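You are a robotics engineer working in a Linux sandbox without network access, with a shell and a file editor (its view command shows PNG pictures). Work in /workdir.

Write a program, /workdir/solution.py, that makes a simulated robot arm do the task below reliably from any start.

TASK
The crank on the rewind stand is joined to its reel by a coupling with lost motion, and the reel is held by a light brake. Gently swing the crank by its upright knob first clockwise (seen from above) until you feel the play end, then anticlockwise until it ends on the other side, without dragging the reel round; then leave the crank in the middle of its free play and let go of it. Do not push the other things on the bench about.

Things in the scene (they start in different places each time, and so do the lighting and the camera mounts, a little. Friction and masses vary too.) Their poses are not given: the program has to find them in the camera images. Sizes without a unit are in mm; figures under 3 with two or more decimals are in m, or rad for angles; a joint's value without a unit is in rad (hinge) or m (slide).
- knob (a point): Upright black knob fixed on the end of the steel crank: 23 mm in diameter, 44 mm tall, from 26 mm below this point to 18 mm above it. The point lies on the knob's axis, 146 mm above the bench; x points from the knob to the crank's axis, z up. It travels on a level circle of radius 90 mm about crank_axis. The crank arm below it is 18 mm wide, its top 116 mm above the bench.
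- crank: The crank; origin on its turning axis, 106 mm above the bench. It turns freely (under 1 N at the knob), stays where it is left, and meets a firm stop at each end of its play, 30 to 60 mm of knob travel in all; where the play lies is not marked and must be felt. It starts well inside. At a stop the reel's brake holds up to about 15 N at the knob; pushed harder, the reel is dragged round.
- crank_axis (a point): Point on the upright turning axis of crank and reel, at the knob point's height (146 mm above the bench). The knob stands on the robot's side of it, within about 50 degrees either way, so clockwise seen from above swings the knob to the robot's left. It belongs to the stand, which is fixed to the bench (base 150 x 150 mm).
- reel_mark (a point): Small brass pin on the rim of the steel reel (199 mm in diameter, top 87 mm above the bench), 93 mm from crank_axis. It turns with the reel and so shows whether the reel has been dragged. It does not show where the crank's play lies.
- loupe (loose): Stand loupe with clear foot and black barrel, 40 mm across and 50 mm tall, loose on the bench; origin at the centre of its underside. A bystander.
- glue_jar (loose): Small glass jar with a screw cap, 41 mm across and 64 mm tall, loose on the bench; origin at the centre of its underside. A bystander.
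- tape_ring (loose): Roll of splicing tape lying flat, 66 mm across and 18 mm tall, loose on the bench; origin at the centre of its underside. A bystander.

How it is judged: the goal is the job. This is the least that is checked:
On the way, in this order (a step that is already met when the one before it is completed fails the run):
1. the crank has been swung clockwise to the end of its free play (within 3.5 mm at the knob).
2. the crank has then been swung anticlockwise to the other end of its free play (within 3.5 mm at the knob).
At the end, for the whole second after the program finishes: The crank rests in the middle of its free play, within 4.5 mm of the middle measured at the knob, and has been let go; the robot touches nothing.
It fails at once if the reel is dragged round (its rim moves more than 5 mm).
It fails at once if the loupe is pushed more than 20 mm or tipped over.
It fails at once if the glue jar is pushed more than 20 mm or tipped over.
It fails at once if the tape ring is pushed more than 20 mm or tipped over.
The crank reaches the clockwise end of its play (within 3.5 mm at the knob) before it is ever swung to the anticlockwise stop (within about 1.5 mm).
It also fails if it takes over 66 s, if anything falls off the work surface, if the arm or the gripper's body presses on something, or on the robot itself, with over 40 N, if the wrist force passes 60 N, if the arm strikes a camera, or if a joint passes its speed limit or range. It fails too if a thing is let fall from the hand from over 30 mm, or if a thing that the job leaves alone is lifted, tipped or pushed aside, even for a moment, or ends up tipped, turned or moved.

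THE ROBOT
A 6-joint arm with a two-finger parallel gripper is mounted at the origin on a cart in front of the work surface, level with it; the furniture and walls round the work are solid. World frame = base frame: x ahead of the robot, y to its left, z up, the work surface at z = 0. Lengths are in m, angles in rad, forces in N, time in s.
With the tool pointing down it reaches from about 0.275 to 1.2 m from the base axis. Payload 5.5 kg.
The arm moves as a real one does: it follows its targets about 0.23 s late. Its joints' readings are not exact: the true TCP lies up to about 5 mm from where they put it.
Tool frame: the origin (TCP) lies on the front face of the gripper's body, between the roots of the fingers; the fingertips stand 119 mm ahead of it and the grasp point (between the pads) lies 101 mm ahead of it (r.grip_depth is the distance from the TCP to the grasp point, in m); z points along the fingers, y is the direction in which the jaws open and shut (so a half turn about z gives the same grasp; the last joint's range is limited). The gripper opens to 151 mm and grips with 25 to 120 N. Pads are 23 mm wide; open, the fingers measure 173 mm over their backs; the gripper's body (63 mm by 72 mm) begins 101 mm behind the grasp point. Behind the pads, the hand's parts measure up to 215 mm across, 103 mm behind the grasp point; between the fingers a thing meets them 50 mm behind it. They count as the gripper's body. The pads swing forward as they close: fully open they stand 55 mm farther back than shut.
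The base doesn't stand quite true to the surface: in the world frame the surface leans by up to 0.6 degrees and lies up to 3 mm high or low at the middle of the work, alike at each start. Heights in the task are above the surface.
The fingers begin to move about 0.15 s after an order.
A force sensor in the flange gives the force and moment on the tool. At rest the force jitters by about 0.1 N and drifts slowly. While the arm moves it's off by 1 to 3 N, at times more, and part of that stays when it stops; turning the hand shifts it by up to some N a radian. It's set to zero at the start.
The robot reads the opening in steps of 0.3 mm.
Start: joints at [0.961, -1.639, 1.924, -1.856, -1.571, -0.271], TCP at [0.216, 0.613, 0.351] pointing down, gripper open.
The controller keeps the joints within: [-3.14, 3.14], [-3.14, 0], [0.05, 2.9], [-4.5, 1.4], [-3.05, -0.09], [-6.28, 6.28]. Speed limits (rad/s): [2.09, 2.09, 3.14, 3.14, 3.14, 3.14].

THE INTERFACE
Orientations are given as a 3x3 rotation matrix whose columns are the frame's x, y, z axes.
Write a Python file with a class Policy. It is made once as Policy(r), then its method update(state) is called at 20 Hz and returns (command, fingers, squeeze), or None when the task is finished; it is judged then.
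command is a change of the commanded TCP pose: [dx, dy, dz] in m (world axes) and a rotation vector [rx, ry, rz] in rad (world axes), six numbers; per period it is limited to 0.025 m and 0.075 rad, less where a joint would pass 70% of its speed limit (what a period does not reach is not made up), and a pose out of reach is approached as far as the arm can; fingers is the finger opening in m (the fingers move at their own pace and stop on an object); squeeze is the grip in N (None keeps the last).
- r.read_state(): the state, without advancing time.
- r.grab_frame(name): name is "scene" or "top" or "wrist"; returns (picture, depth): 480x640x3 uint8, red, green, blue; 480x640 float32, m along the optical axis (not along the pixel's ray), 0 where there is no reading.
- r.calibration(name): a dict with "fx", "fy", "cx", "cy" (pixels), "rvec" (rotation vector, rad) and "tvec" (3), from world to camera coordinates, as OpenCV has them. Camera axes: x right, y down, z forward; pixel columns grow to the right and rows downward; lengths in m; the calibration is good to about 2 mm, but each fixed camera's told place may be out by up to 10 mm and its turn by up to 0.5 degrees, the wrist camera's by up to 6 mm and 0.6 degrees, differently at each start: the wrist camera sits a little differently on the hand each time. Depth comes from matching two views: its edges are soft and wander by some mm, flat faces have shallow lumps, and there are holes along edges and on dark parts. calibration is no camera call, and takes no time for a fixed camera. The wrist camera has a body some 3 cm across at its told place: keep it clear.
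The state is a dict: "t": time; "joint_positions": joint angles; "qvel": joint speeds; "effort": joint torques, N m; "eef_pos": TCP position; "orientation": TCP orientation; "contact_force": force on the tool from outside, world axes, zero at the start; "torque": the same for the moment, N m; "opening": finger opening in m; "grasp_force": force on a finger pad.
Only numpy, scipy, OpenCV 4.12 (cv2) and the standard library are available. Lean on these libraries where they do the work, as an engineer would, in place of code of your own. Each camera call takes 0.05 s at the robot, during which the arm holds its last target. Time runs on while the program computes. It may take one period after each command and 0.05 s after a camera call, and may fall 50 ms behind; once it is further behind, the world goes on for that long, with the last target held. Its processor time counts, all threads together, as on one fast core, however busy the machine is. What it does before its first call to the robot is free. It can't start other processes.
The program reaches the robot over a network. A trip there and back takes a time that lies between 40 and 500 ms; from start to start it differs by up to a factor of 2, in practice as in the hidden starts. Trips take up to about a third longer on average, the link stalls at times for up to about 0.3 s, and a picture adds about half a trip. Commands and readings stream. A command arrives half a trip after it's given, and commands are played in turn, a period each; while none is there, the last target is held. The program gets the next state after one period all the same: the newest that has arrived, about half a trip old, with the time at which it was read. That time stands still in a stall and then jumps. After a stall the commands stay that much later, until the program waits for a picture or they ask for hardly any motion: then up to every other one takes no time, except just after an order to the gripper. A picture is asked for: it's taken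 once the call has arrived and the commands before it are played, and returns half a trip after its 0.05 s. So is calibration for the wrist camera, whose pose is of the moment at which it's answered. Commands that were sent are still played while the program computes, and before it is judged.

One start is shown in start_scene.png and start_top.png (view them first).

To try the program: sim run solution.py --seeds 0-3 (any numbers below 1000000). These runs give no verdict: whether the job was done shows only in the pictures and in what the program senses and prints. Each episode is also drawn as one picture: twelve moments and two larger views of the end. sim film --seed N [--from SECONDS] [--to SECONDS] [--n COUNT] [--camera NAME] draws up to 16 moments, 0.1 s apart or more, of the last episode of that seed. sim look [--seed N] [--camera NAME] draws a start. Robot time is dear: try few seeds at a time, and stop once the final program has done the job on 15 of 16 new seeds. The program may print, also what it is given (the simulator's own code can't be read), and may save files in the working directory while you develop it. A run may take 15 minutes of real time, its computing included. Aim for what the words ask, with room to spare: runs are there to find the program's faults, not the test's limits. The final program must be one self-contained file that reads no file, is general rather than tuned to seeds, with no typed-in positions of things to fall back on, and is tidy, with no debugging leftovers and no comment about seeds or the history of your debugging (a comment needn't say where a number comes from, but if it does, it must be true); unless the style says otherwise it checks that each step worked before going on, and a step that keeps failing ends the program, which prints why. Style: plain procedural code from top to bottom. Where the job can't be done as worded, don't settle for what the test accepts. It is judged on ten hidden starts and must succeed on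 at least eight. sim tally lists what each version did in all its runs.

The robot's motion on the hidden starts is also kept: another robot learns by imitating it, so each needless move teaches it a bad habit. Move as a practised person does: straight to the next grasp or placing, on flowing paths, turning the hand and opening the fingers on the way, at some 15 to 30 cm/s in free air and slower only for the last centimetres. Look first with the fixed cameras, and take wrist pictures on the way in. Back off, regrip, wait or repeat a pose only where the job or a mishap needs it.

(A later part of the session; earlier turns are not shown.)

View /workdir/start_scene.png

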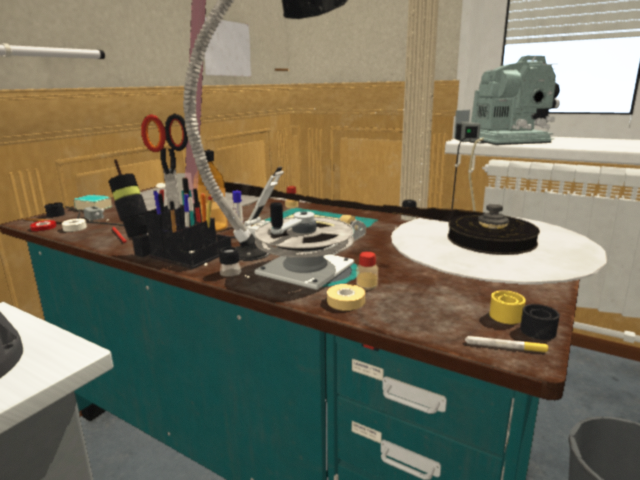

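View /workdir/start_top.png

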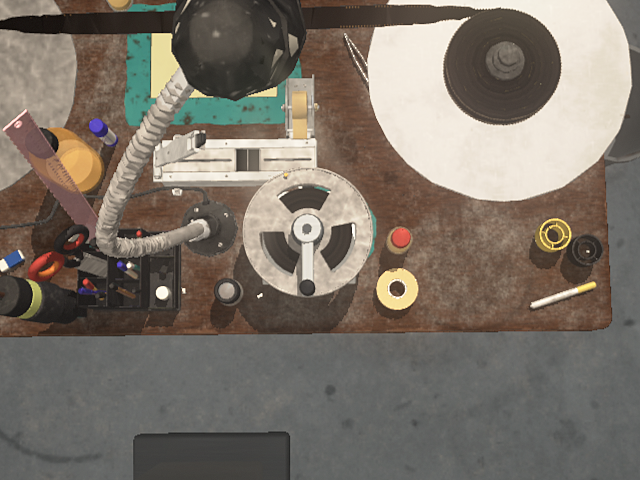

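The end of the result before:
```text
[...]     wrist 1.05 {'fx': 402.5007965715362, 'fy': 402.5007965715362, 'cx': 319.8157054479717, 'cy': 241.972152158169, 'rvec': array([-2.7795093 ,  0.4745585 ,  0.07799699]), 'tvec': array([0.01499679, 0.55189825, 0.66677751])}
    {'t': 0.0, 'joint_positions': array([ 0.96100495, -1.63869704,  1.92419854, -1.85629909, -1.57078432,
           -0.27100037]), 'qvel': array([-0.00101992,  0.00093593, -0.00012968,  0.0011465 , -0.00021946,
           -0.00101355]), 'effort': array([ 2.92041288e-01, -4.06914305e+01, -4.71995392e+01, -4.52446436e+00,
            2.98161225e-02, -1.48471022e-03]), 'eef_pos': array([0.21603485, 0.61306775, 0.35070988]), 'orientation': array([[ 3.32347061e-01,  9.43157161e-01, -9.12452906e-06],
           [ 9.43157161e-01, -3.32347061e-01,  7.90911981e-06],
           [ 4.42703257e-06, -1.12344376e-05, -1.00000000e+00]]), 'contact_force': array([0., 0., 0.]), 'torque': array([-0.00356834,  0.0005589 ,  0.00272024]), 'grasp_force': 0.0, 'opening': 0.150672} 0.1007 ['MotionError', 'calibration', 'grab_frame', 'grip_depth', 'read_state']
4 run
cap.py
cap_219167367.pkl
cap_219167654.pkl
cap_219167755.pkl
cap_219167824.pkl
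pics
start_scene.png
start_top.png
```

```bash
cd /workdir; python3 -c "
import cv2,numpy as np
ims=[cv2.imread('pics/look_%d.png'%i) for i in range(1,7)]
print([i.shape for i in ims])
cv2.imwrite('m.png',np.vstack([np.hstack(ims[:2]),np.hstack(ims[2:4]),np.hstack(ims[4:])]))
import pickle,glob
rows=[]
for f in sorted(glob.glob('cap_*.pkl')):
    d=pickle.load(open(f,'rb'))
    row=[]
    for n in ['top','scene','wrist']:
        c=d[n+'_c'];R=cv2.Rodrigues(c['rvec'])[0];print(n,-R.T@c['tvec'],R[2])
        if n=='wrist':
            O=d['st']['orientation'];print(O.T@(-R.T@c['tvec']-d['st']['eef_pos']),O.T@R.T)
    im,z=d['top'];c=d['top_c'];R=cv2.Rodrigues(c['rvec'])[0]
    v,u=np.mgrid[:480,:640]
    P=(np.dstack([(u-c['cx'])/c['fx']*z,(v-c['cy'])/c['fy']*z,z])-c['tvec'])@R
    h=cv2.applyColorMap(np.clip(P[...,2]/.2*255,0,255).astype('u1'),cv2.COLORMAP_TURBO);h[z==0]=0
    rows.append(np.vstack([cv2.resize(a[130:370,170:450],None,fx=1.8,fy=1.8,interpolation=0) for a in (im[...,::-1],h)]))
cv2.imwrite('m2.png',np.hstack(rows))
"; python3 -c "import matplotlib"
```

View /workdir/m.png

View /workdir/m2.png

```text
[(480, 640, 3), (480, 640, 3), (480, 640, 3), (480, 640, 3), (480, 640, 3), (480, 640, 3)]
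top [ 0.36104361 -0.28655327  1.43384353] [ 1.05218047e-01  2.04358091e-04 -9.94449154e-01]
scene [-0.17934801 -0.7021059   0.36497177] [ 0.80588388  0.51180314 -0.29767216]
wrist [0.23012945 0.69939594 0.45529616] [-0.10614792 -0.30162796 -0.94749839]
[ 0.0861058  -0.01539867 -0.10458572] [[ 5.73772765e-04 -9.47496805e-01 -3.19764719e-01]
 [ 9.99999834e-01  5.57765209e-04  1.41641382e-04]
 [ 4.41488783e-05 -3.19764747e-01  9.47496968e-01]]
top [ 0.35663268 -0.27694397  1.40640569] [ 0.09782287 -0.00413034 -0.99519527]
scene [-0.16629694 -0.69805711  0.35470181] [ 0.81647992  0.49466841 -0.29776451]
wrist [0.23013111 0.69939839 0.45529832] [-0.10614698 -0.30162861 -0.94749828]
[ 0.08610861 -0.01540294 -0.10459021] [[ 5.81729952e-04 -9.47496936e-01 -3.19764316e-01]
 [ 9.99999829e-01  5.68821117e-04  1.33765980e-04]
 [ 5.51458394e-05 -3.19764339e-01  9.47497105e-01]]
top [ 0.34622602 -0.28637504  1.43968815] [ 0.12047786  0.00359582 -0.9927095 ]
scene [-0.19017706 -0.71468629  0.36036037] [ 0.81580192  0.49045781 -0.30646104]
wrist [0.23012853 0.699392   0.45530576] [-0.10614694 -0.30162852 -0.94749832]
[ 0.08610539 -0.01539585 -0.10460408] [[ 5.76867723e-04 -9.47502113e-01 -3.19748983e-01]
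 [ 9.99999832e-01  5.65978363e-04  1.26980643e-04]
 [ 6.06565783e-05 -3.19749003e-01  9.47502280e-01]]
top [ 0.36176091 -0.26776184  1.41409228] [ 0.12193276 -0.00176598 -0.99253679]
scene [-0.18420469 -0.71761012  0.35576776] [ 0.81642347  0.49510262 -0.29719709]
wrist [0.23013032 0.69939825 0.45529205] [-0.10614796 -0.30162799 -0.94749837]
[ 0.08611622 -0.01540644 -0.10458929] [[ 5.66889546e-04 -9.47501272e-01 -3.19751495e-01]
 [ 9.99999838e-01  5.54767718e-04  1.28994972e-04]
 [ 5.51649078e-05 -3.19751517e-01  9.47501433e-01]]
Traceback (most recent call last):
  File "<string>", line 1, in <module>
    import matplotlib
ModuleNotFoundError: No module named 'matplotlib'
```

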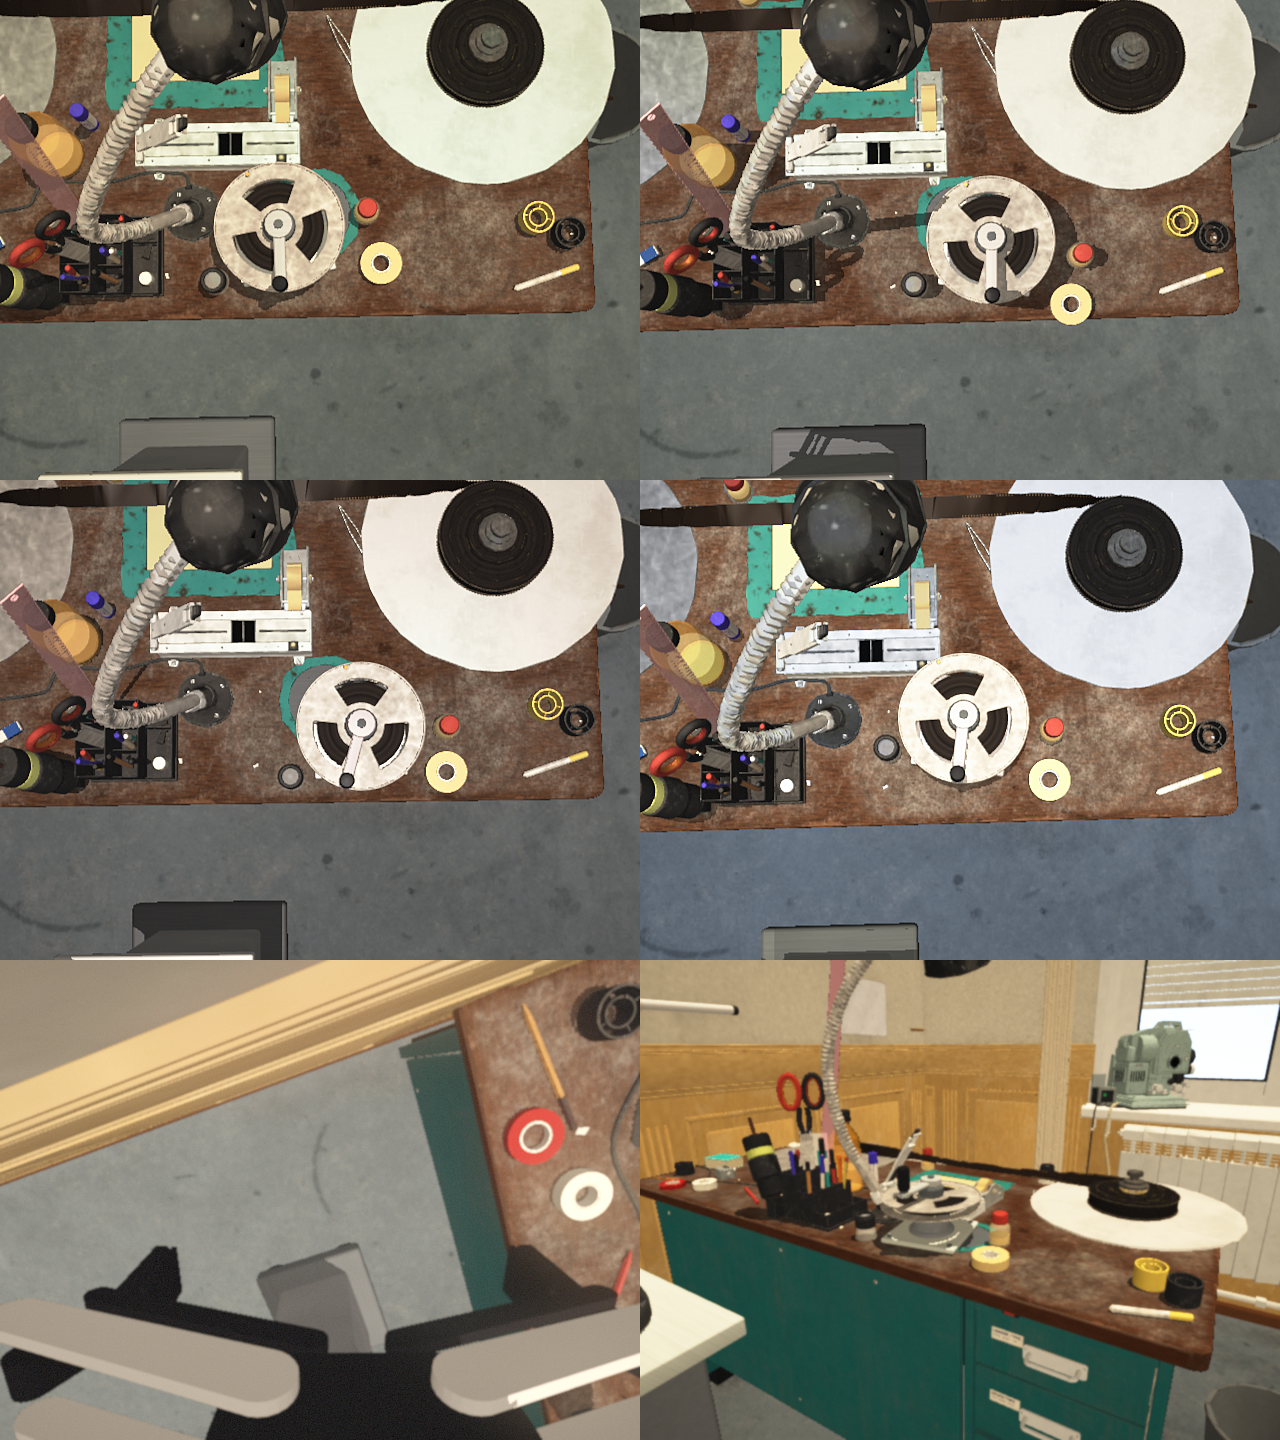

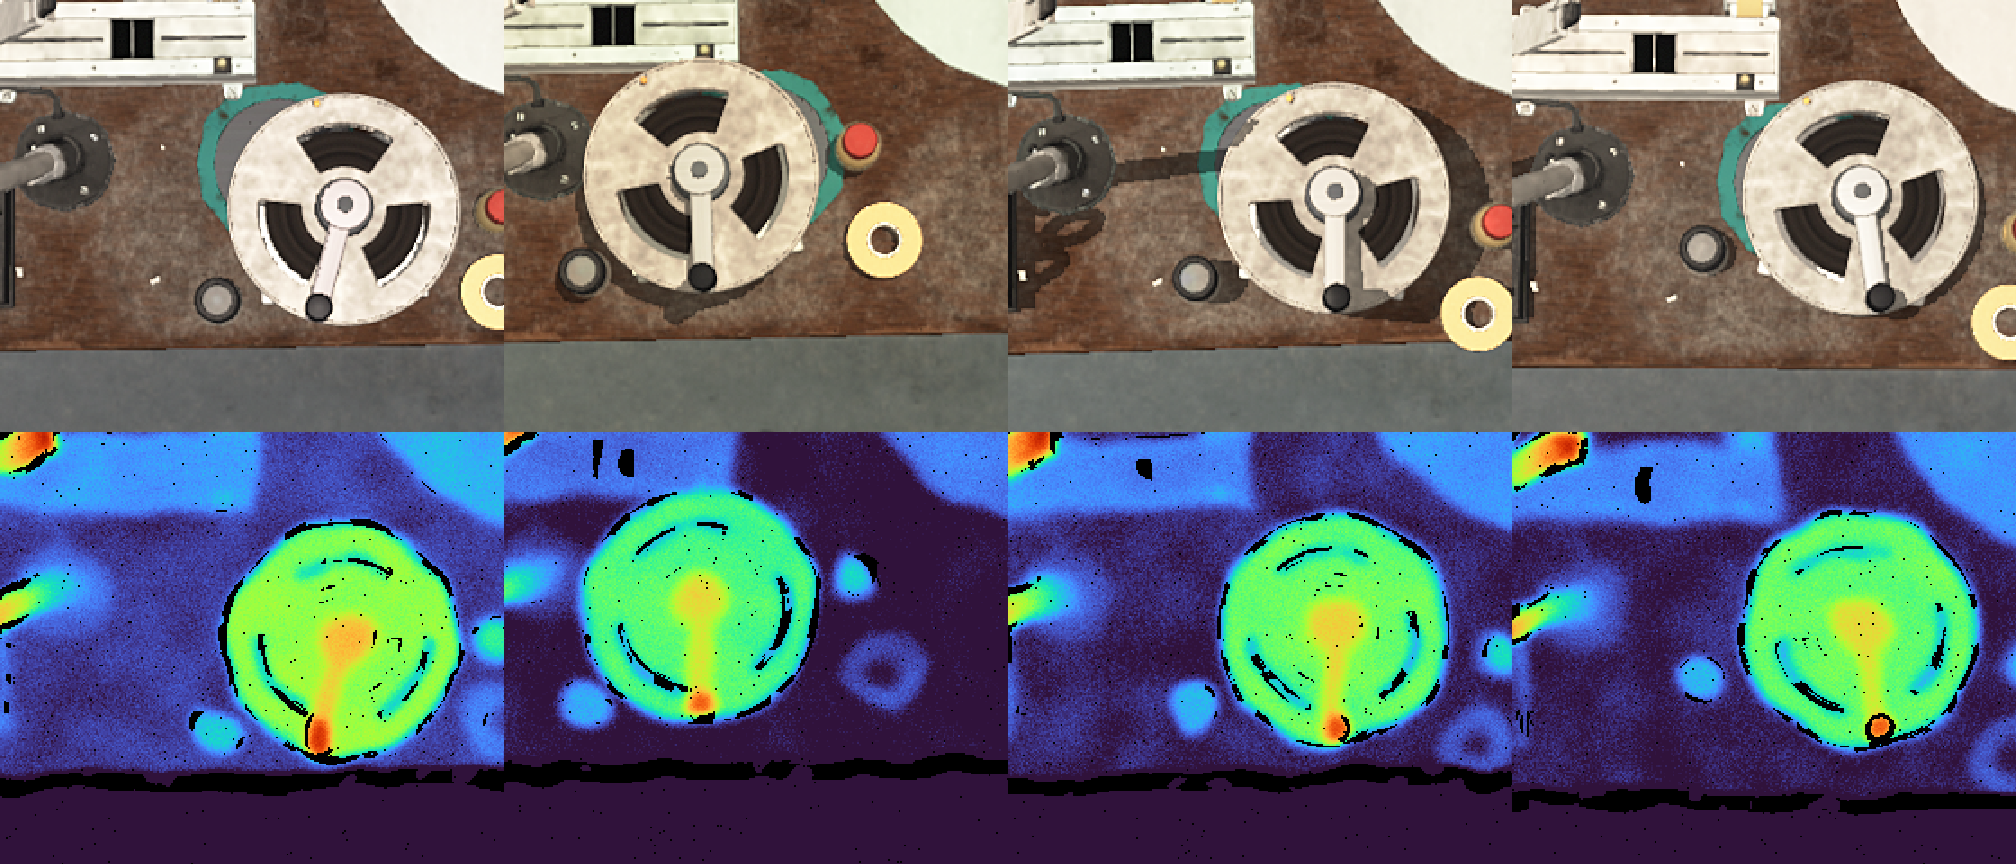

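```bash
cd /workdir; cat > hm.py <<'E'
import cv2,numpy as np,pickle,glob
def cloud(z,c):
    R=cv2.Rodrigues(c['rvec'])[0]
    v,u=np.mgrid[:480,:640]
    return (np.dstack([(u-c['cx'])/c['fx']*z,(v-c['cy'])/c['fy']*z,z])-c['tvec'])@R
if __name__=='__main__':
  out=[]
  for f in sorted(glob.glob('cap_*.pkl'))[:2]:
    d=pickle.load(open(f,'rb'))
    P=np.vstack([cloud(d[n][1],d[n+'_c'])[d[n][1]>0] for n in ['top','scene']])
    P=P[(P[:,2]>-.02)&(P[:,2]<.9)&(P[:,0]>0)&(P[:,0]<1)&(P[:,1]>-.6)&(P[:,1]<.8)]
    H=np.full((250,350),-.1)
    np.maximum.at(H,(((1-P[:,0])/.004).astype(int),((.8-P[:,1])/.004).astype(int)),P[:,2])
    im=cv2.applyColorMap(np.clip((H+.05)/.7*255,0,255).astype('u1'),cv2.COLORMAP_TURBO)
    im=cv2.resize(im,None,fx=3,fy=3,interpolation=0)
    for x in np.arange(0,1,.1): cv2.line(im,(0,int((1-x)*750)),(1050,int((1-x)*750)),(99,99,99));cv2.putText(im,'%.1f'%x,(0,int((1-x)*750)),0,.5,(255,255,255))
    for y in np.arange(-.6,.8,.1): cv2.line(im,(int((.8-y)*750),0),(int((.8-y)*750),750),(99,99,99));cv2.putText(im,'%.1f'%y,(int((.8-y)*750),15),0,.5,(255,255,255))
    out.append(im)
    for z0 in np.arange(.1,.7,.05):
        Q=P[(P[:,2]>z0)&(P[:,2]<z0+.05)&(P[:,0]>.2)&(P[:,0]<.75)&(P[:,1]>-.45)&(P[:,1]<.5)]
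        if len(Q): print('%.2f'%z0,len(Q),np.percentile(Q[:,0],[.5,5]).round(3),np.percentile(Q[:,1],[.5,99.5]).round(3))
  cv2.imwrite('m.png',np.vstack(out))
E
python3 hm.py
```

View /workdir/m.png

```text
0.10 8318 [0.403 0.411] [-0.416  0.193]
0.15 3889 [0.407 0.417] [-0.323  0.207]
0.20 1507 [0.459 0.47 ] [-0.035  0.289]
0.25 1543 [0.458 0.464] [-0.078  0.301]
0.30 840 [0.468 0.481] [-0.228  0.103]
0.35 826 [0.483 0.486] [-0.238  0.092]
0.40 939 [0.49  0.492] [-0.234  0.076]
0.45 1581 [0.501 0.505] [-0.255  0.068]
0.50 2635 [0.521 0.529] [-0.258  0.082]
0.55 1946 [0.55  0.557] [-0.255  0.03 ]
0.60 1555 [0.586 0.593] [-0.248 -0.122]
0.65 3370 [0.585 0.587] [-0.241 -0.145]
0.10 6449 [0.405 0.417] [-0.244  0.201]
0.15 3204 [0.41  0.421] [-0.23   0.259]
0.20 1369 [0.455 0.471] [-0.077  0.353]
0.25 1528 [0.451 0.459] [-0.068  0.215]
0.30 742 [0.477 0.479] [-0.097  0.11 ]
0.35 826 [0.477 0.479] [-0.086  0.149]
0.40 1074 [0.482 0.486] [-0.087  0.081]
0.45 1597 [0.498 0.503] [-0.241  0.081]
0.50 2227 [0.52  0.527] [-0.25   0.071]
0.55 1810 [0.55  0.555] [-0.24   0.035]
0.60 1146 [0.585 0.593] [-0.236 -0.118]
0.65 5514 [0.58  0.583] [-0.225 -0.137]
```

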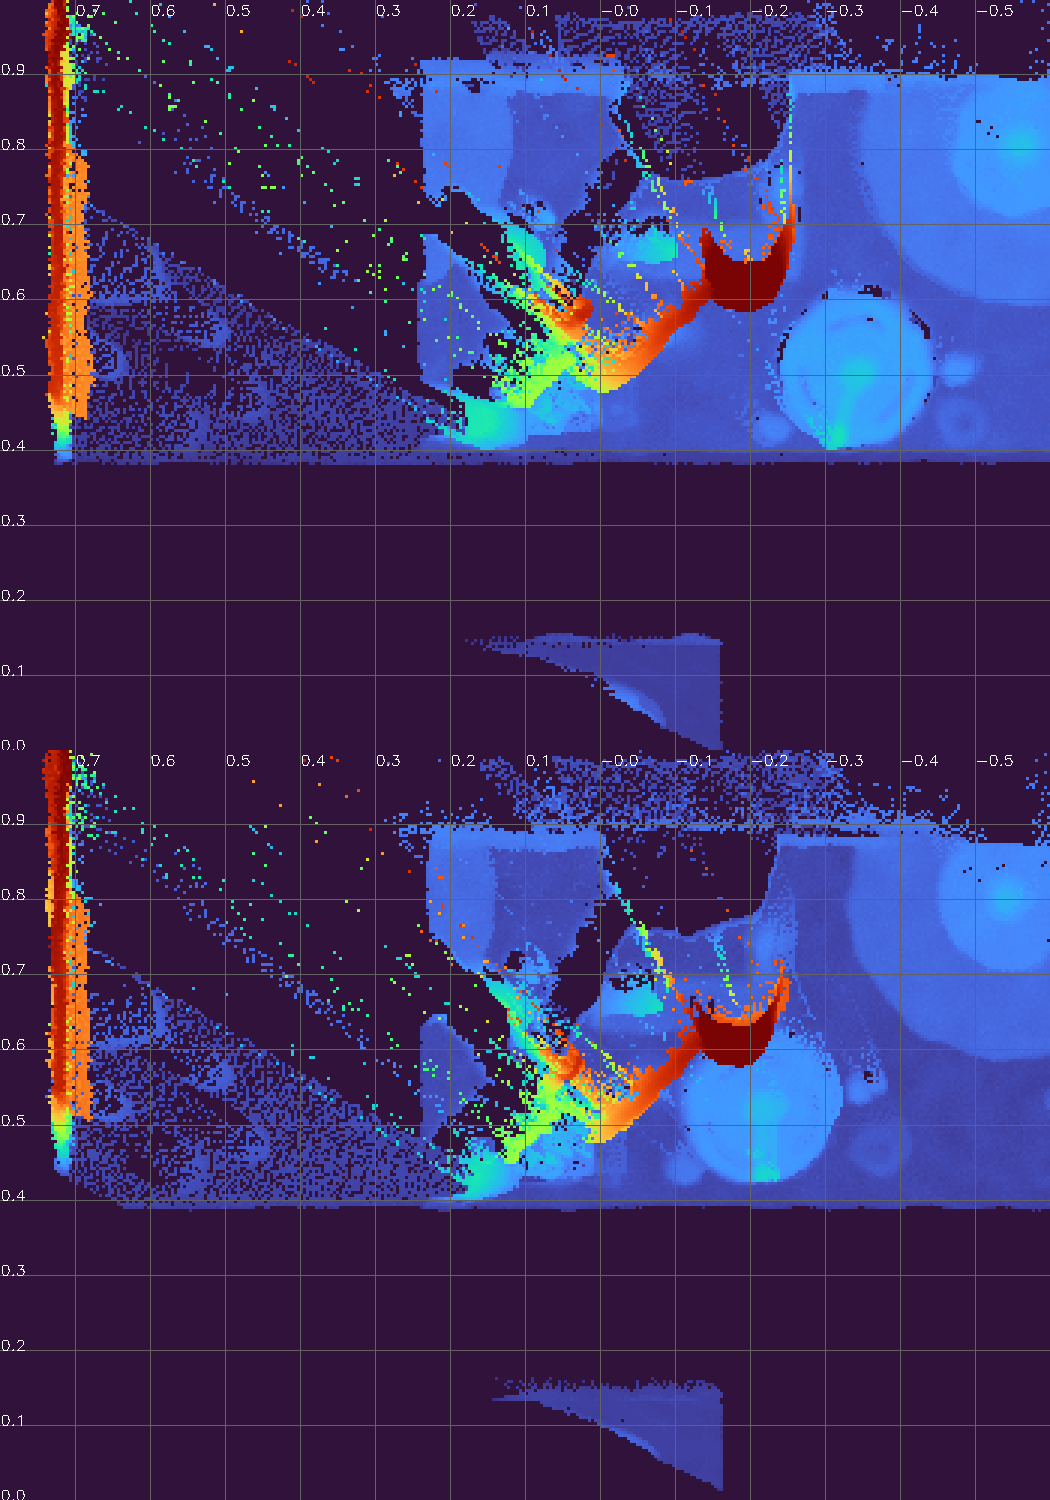

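```bash
cd /workdir; cat > per.py <<'E'
import cv2, numpy as np
from scipy.spatial.transform import Rotation
CRANK_RADIUS=.09; KNOB_RADIUS=.0115; KNOB_TOP=.164; REEL_RADIUS=.0995; REEL_TOP=.087; ARM_TOP=.116

def point_cloud(depth, cal):
    v, u = np.nonzero(depth)
    z = depth[v, u]
    in_camera = np.c_[(u - cal["cx"]) / cal["fx"] * z, (v - cal["cy"]) / cal["fy"] * z, z]
    return (in_camera - cal["tvec"]) @ Rotation.from_rotvec(cal["rvec"]).as_matrix()

def level_view(image, cal, centre, height, half, cell):
    n=round(half/cell)
    lens = np.array([[cal["fx"], 0, cal["cx"]], [0, cal["fy"], cal["cy"]], [0, 0, 1]])
    pose = np.c_[Rotation.from_rotvec(cal["rvec"]).as_matrix(), cal["tvec"]]
    plane = np.array([[0, cell, centre[0]-n*cell], [cell, 0, centre[1]-n*cell], [0, 0, height], [0, 0, 1]])
    return cv2.warpPerspective(image, lens @ pose @ plane, (2*n+1,)*2, flags=cv2.INTER_LINEAR | cv2.WARP_INVERSE_MAP)
E
cat > t1.py <<'E'
from per import *
import pickle,glob
from scipy import ndimage
out=[]
for f in sorted(glob.glob('cap_*.pkl')):
    d=pickle.load(open(f,'rb')); im,z=d['top'];c=d['top_c']
    P=point_cloud(z,c); 
    b=np.median(P[np.abs(P[:,2])<.025,2])
    cell=.004
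    ij=np.round(P[:,:2]/cell).astype(int); lo=ij.min(0)
    h=P[:,2]-b
    g=np.zeros(ij.max(0)-lo+1,np.float32); m=(h>.065)&(h<.135)
    g[tuple((ij[m]-lo).T)]=1
    rr=np.hypot(*np.mgrid[-32:33,-32:33])*cell
    k=(rr<.095)/np.sum(rr<.095)-((rr>.104)&(rr<.128))/np.sum((rr>.104)&(rr<.128))
    s=cv2.filter2D(g,-1,k,borderType=0)
    i=np.unravel_index(s.argmax(),s.shape); ctr=(np.array(i)+lo)*cell
    s2=s.copy(); s2[i[0]-25:i[0]+25,i[1]-25:i[1]+25]=0
    dd=np.hypot(*(P[:,:2]-ctr).T)
    print(b,ctr,s.max(),s2.max(),'hub',np.median(h[dd<.012]),'reel',np.median(h[(dd>.03)&(dd<.08)]))
    out.append(np.vstack([level_view(im,c,ctr,b+zz,.125,.0005)[::-1,::-1,::-1] for zz in (.087,.164)]))
cv2.imwrite('m.png',np.hstack(out))
E
python3 t1.py
```

View /workdir/m.png

```text
0.012933195138852972 [ 0.504 -0.34 ] 0.94696295 0.8784077 hub 0.11908400805514516 reel 0.08155660440995045
-0.00031379437488661665 [ 0.52  -0.212] 0.9433428 0.77280456 hub 0.12098477600094454 reel 0.0832479506205214
0.006283616239989137 [ 0.524 -0.324] 0.9379934 0.878187 hub 0.11778359815136334 reel 0.08047937857142722
0.004260664065267362 [ 0.54  -0.328] 0.9393768 0.8730878 hub 0.11620947060169107 reel 0.08086564890480039
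```

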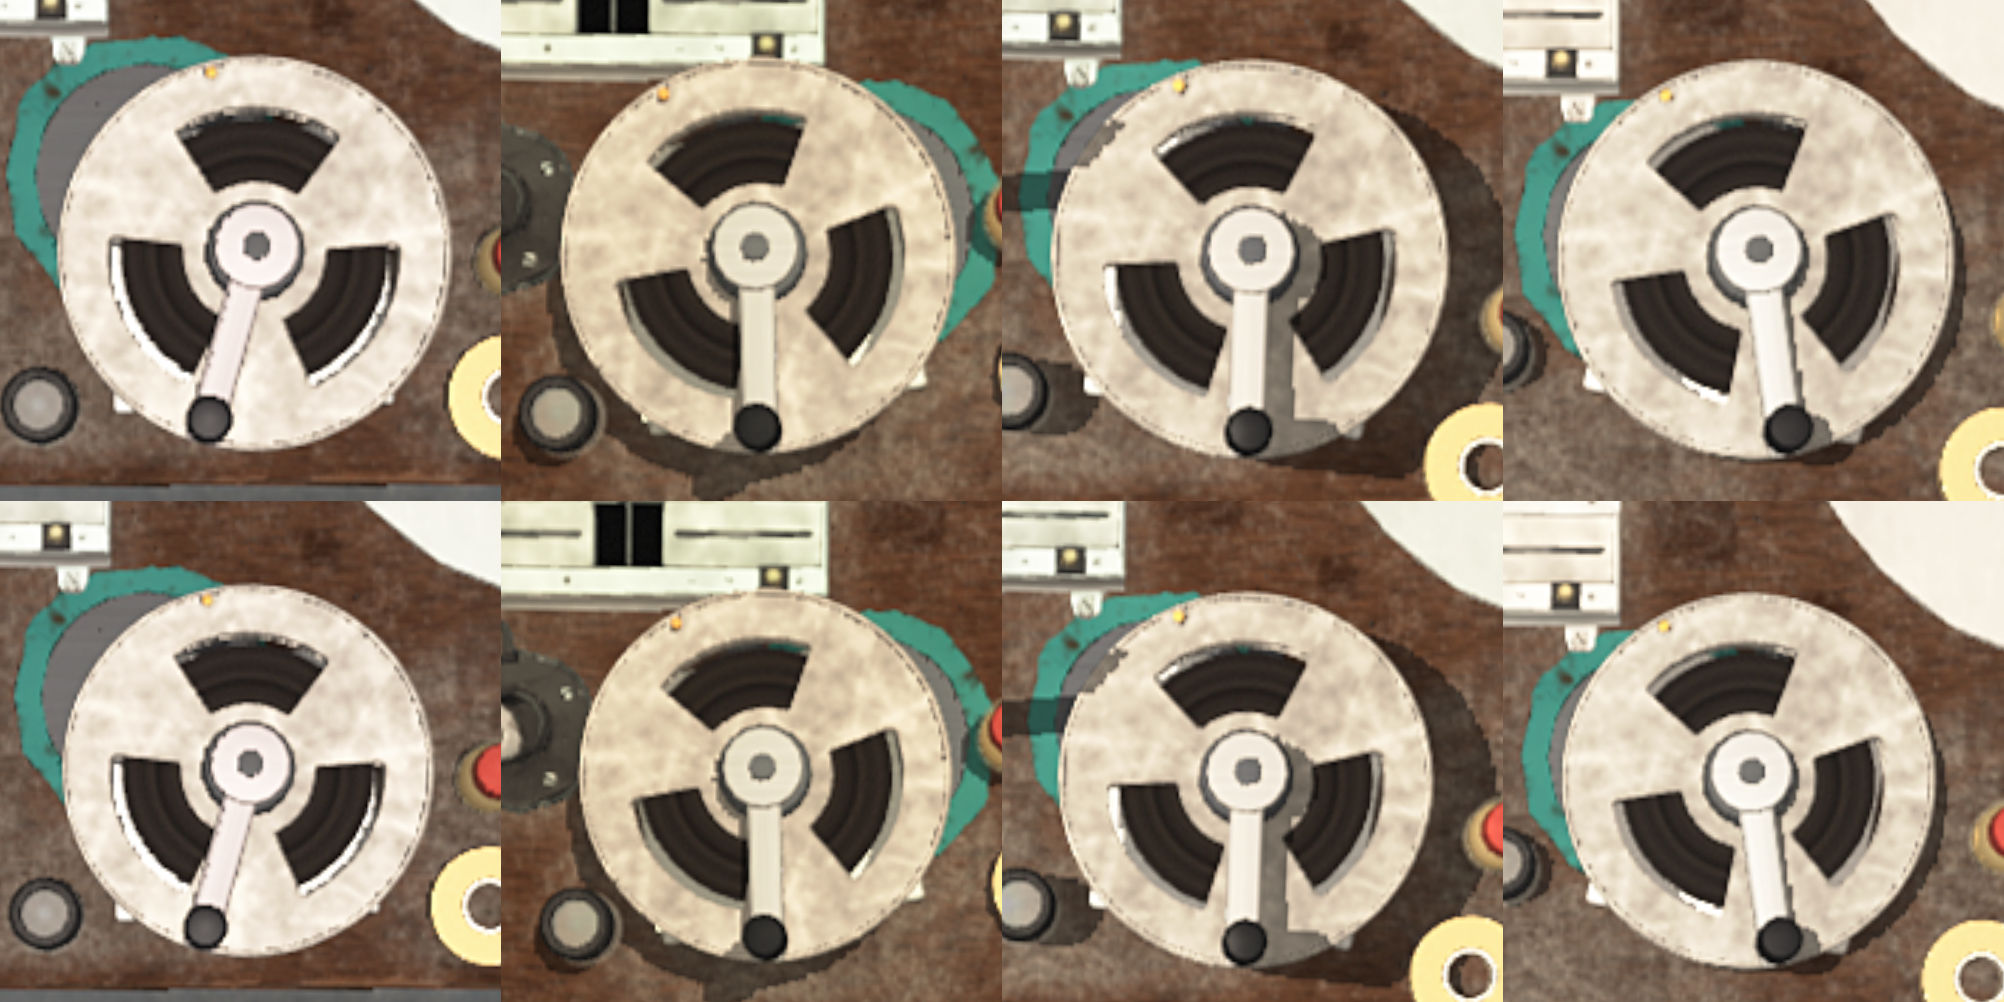

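```bash
cd /workdir; cat > ex.py <<'E'
import cv2, numpy as np, pickle, time
from scipy.spatial.transform import Rotation
from scipy.interpolate import BSpline
def point_cloud(depth, cal):
    v, u = np.nonzero(depth)
    z = depth[v, u]
    in_camera = np.c_[(u - cal["cx"]) / cal["fx"] * z, (v - cal["cy"]) / cal["fy"] * z, z]
    return (in_camera - cal["tvec"]) @ Rotation.from_rotvec(cal["rvec"]).as_matrix()
def level_view(image, cal, centre, height, half, cell):
    n=round(half/cell)
    lens = np.array([[cal["fx"], 0, cal["cx"]], [0, cal["fy"], cal["cy"]], [0, 0, 1]])
    pose = np.c_[Rotation.from_rotvec(cal["rvec"]).as_matrix(), cal["tvec"]]
    plane = np.array([[0, cell, centre[0]-n*cell], [cell, 0, centre[1]-n*cell], [0, 0, height], [0, 0, 1]])
    return cv2.warpPerspective(image, lens @ pose @ plane, (2*n+1,)*2, flags=cv2.INTER_LINEAR | cv2.WARP_INVERSE_MAP)
def kern(r0,r1,r2,cell):
    n=int(r2/cell)+1; rr=np.hypot(*np.mgrid[-n:n+1,-n:n+1])*cell
    a=rr<r0; b=(rr>r1)&(rr<r2)
    return a/a.sum()-b/b.sum()
def spot(g,cal,c,h,rad,ring,half,ok=None):
    cell=.0005
    v=level_view(g,cal,c,h,half+ring,cell)
    s=-cv2.filter2D(np.log(v.astype('f4')+10),-1,kern(rad,rad,ring,cell))
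    n=len(v)//2; xy=np.moveaxis(np.mgrid[-n:n+1,-n:n+1],0,-1)*cell+c
    m=np.linalg.norm(xy-c,axis=2)<half
    if ok: m&=ok(xy)
    i=np.unravel_index(np.where(m,s,-9).argmax(),s.shape)
    return xy[i],s[i]
def top(im,z,c):
    g=im.max(2); P=point_cloud(z,c); br=g[z>0]
    b=np.median(P[np.abs(P[:,2])<.025,2]); cell=.004
    ij=np.round(P[:,:2]/cell).astype(int); lo=ij.min(0); h=P[:,2]-b
    G=np.zeros(ij.max(0)-lo+1,np.float32); m=(h>.065)&(h<.135)&(br>np.median(br))
    G[tuple((ij[m]-lo).T)]=1
    s=cv2.filter2D(G,-1,kern(.095,.104,.128,cell),borderType=0)
    ctr=(np.array(np.unravel_index(s.argmax(),s.shape))+lo)*cell
    ax,s1=spot(g,c,ctr,b+.122,.007,.015,.012)
    kn,s2=spot(g,c,ax,b+.164,.0115,.015,.1,lambda xy:(abs(np.linalg.norm(xy-ax,axis=2)-.09)<.005)&(xy[...,0]<ax[0]-.03))
    print(s.max(),ctr,ax,s1,kn,s2,np.linalg.norm(kn-ax))
    return ax,kn
def yaw(st): return np.arctan2(st['orientation'][1,0],st['orientation'][0,0])
class Policy:
    def __init__(s,r): s.r=r; s.g=None; s.D={'log':[]}
    def update(s,st):
        s.st=st
        if s.g is None: s.p=np.r_[st['eef_pos'],yaw(st)]; s.g=s.run(); s.ph=''
        try: p,f=next(s.g)
        except StopIteration:
            pickle.dump(s.D,open('/workdir/ex_%d.pkl'%(time.time()*1000%1e9),'wb')); return None
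        d=p-s.p; s.p=p.copy(); s.D['log'].append((s.ph,st,p.copy()))
        return np.r_[d[:3],0,0,d[3]],f,25
    def snap(s,n): s.D[n]=(*s.r.grab_frame('wrist'),s.r.calibration('wrist'),s.r.read_state())
    def move(s,pts,T,f):
        pts=np.array([s.p]+pts); k=min(3,len(pts)-1)
        sp=BSpline(np.r_[[0]*k,np.linspace(0,1,len(pts)-k+1),[1]*k],pts,k)
        u=np.linspace(0,1,300); L=np.r_[0,np.cumsum(np.linalg.norm(np.diff(sp(u)[:,:3],axis=0),axis=1))]
        n=int(T*20); v=np.minimum(1,np.minimum(np.arange(1,n+1),np.arange(n,0,-1))/12); d=np.cumsum(v)/v.sum()
        for q in sp(np.interp(d*L[-1],L,u)): yield q,f
    def hold(s,T,f):
        for _ in range(int(T*20)): yield s.p,f
    def run(s):
        r=s.r
        im,z=r.grab_frame('top'); c=r.calibration('top'); s.D['top']=(im,z,c)
        ax,kn=top(im,z,c); a=np.arctan2(*(ax-kn)[::-1]); s.D['est']=(ax,kn)
        s.ph='go'; y0=s.p[3]; z0=s.p[2]
        yield from s.move([[.30,.35,z0,y0*.7+a*.3],[.33,.0,z0,y0*.3+a*.7],[.34,kn[1]+.05,z0,a],[*kn,.32,a]],4.2,.07)
        yield from s.hold(.8,.07)
        print('hover err',s.st['eef_pos']-s.p[:3],yaw(s.st)-a)
        s.snap('w1')
        im,z,c,_=s.D['w1']; g=im.max(2)
        ax2,s1=spot(g,c,ax,.122,.007,.015,.025)
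        kn2,s2=spot(g,c,kn+ax2-ax,.164,.0115,.015,.008)
        print('wrist',ax2,s1,kn2,s2,np.linalg.norm(ax2-kn2))
        ax,kn=ax2,kn2; a=np.arctan2(*(ax-kn)[::-1]); s.D['est2']=(ax,kn)
        s.ph='down'
        yield from s.move([[*kn,.29,a],[*kn,.249,a]],1.2,.07)
        yield from s.hold(.6,.07); s.snap('w2')
        s.ph='grip'
        yield from s.hold(1.6,.0); s.snap('w3')
        print('grip',s.st['opening'],s.st['grasp_force'],s.st['contact_force'])
        R=np.linalg.norm(ax-kn)
        def pose(x):
            b=a+x/R; return np.r_[ax-R*np.array([np.cos(b),np.sin(b)]),.249,b]
        x=0
        for sg in (-1,1):
            s.ph='sw%d'%sg
            ft=lambda: s.st['contact_force']@np.array([np.sin(yaw(s.st)),-np.cos(yaw(s.st)),0])*-sg
            if sg==-1: F0=ft()
            else: F0=-F0
            while ft()-F0<7 and abs(x)<.05:
                x+=sg*.05*(.002 if sg*x>0 else .008); yield pose(x),0
            s.ph='hold'
            yield from s.hold(1,0)
            print('stop',x,ft()-F0,s.st['t'])
        s.ph='back'
        for _ in range(30): x-=.0004; yield pose(x),0
        yield from s.hold(.6,0)
        s.ph='open'
        yield from s.hold(1,.06)
E
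sim run ex.py --seeds 0-1; ls pics
```

```text
seed 0: ran (44.88 s, 0.05 s of it while the program computed)
  peaks (forces smoothed over 0.04 s; joint_speed as a share of its limit): {'wrist_N': 15.23, 'joint_speed': 0.43}
  printed:
    0.7495751 [ 0.54  -0.328] [ 0.5355 -0.3295] 0.6039883 [ 0.4455 -0.341 ] 0.9318186 0.09073174747573197
    hover err [-1.01853436e-04  6.59536582e-05  3.27432674e-05] 1.5656280455550453e-05
    wrist [ 0.5245 -0.331 ] 0.456438 [ 0.439  -0.3435] 0.51835746 0.08640891157745244
    grip 0.021315999999999998 25.475958088231323 [ 6.15460443 -6.22238013  3.15798008]
    stop -0.03519999999999998 10.806705845103385 28.4167
    stop 0.012700000000000005 11.309260499570145 40.3
seed 1: ran (42.82 s, 0.07 s of it while the program computed)
  peaks (forces smoothed over 0.04 s; joint_speed as a share of its limit): {'wrist_N': 35.85, 'joint_speed': 0.38}
  printed:
    0.73314446 [ 0.52  -0.212] [ 0.5175 -0.2155] 0.5521443 [ 0.427 -0.219] 1.1264424 0.09056765427016428
    hover err [-2.16150021e-04  1.46987521e-04  7.87281471e-05] 6.411645211924083e-05
    wrist [ 0.519  -0.2235] 0.30395335 [ 0.433  -0.2255] 0.3291502 0.08602325267042628
    grip 0.021315999999999998 25.42191892509866 [-9.48229438  0.39162065  5.71933538]
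    stop -0.016499999999999956 12.923125523129844 20.0167
    stop 0.030299999999999907 15.39048762087729 38.125
seed 0 drawn, picture: /workdir/pics/film_6_0.png
seed 1 drawn, picture: /workdir/pics/film_6_1.png
2 run
film_6_0.png
film_6_1.png
look_1.png
look_2.png
look_3.png
look_4.png
look_5.png
look_6.png
```

```bash
cd /workdir; cat > v.py <<'E'
import pickle,glob,cv2,numpy as np
rows=[]
for f in sorted(glob.glob('ex_*.pkl'))[-2:]:
    D=pickle.load(open(f,'rb'))
    rows.append(np.hstack([D[n][0][...,::-1] for n in ('w1','w2','w3')]))
    if len(rows)==1: rows.append(np.hstack([cv2.applyColorMap(np.clip((D[n][1]-.1)/.4*255,0,255).astype('u1'),cv2.COLORMAP_TURBO) for n in ('w1','w2','w3')]))
cv2.imwrite('m.png',np.vstack(rows))
E
python3 v.py
```

View /workdir/m.png

View /workdir/pics/film_6_1.png

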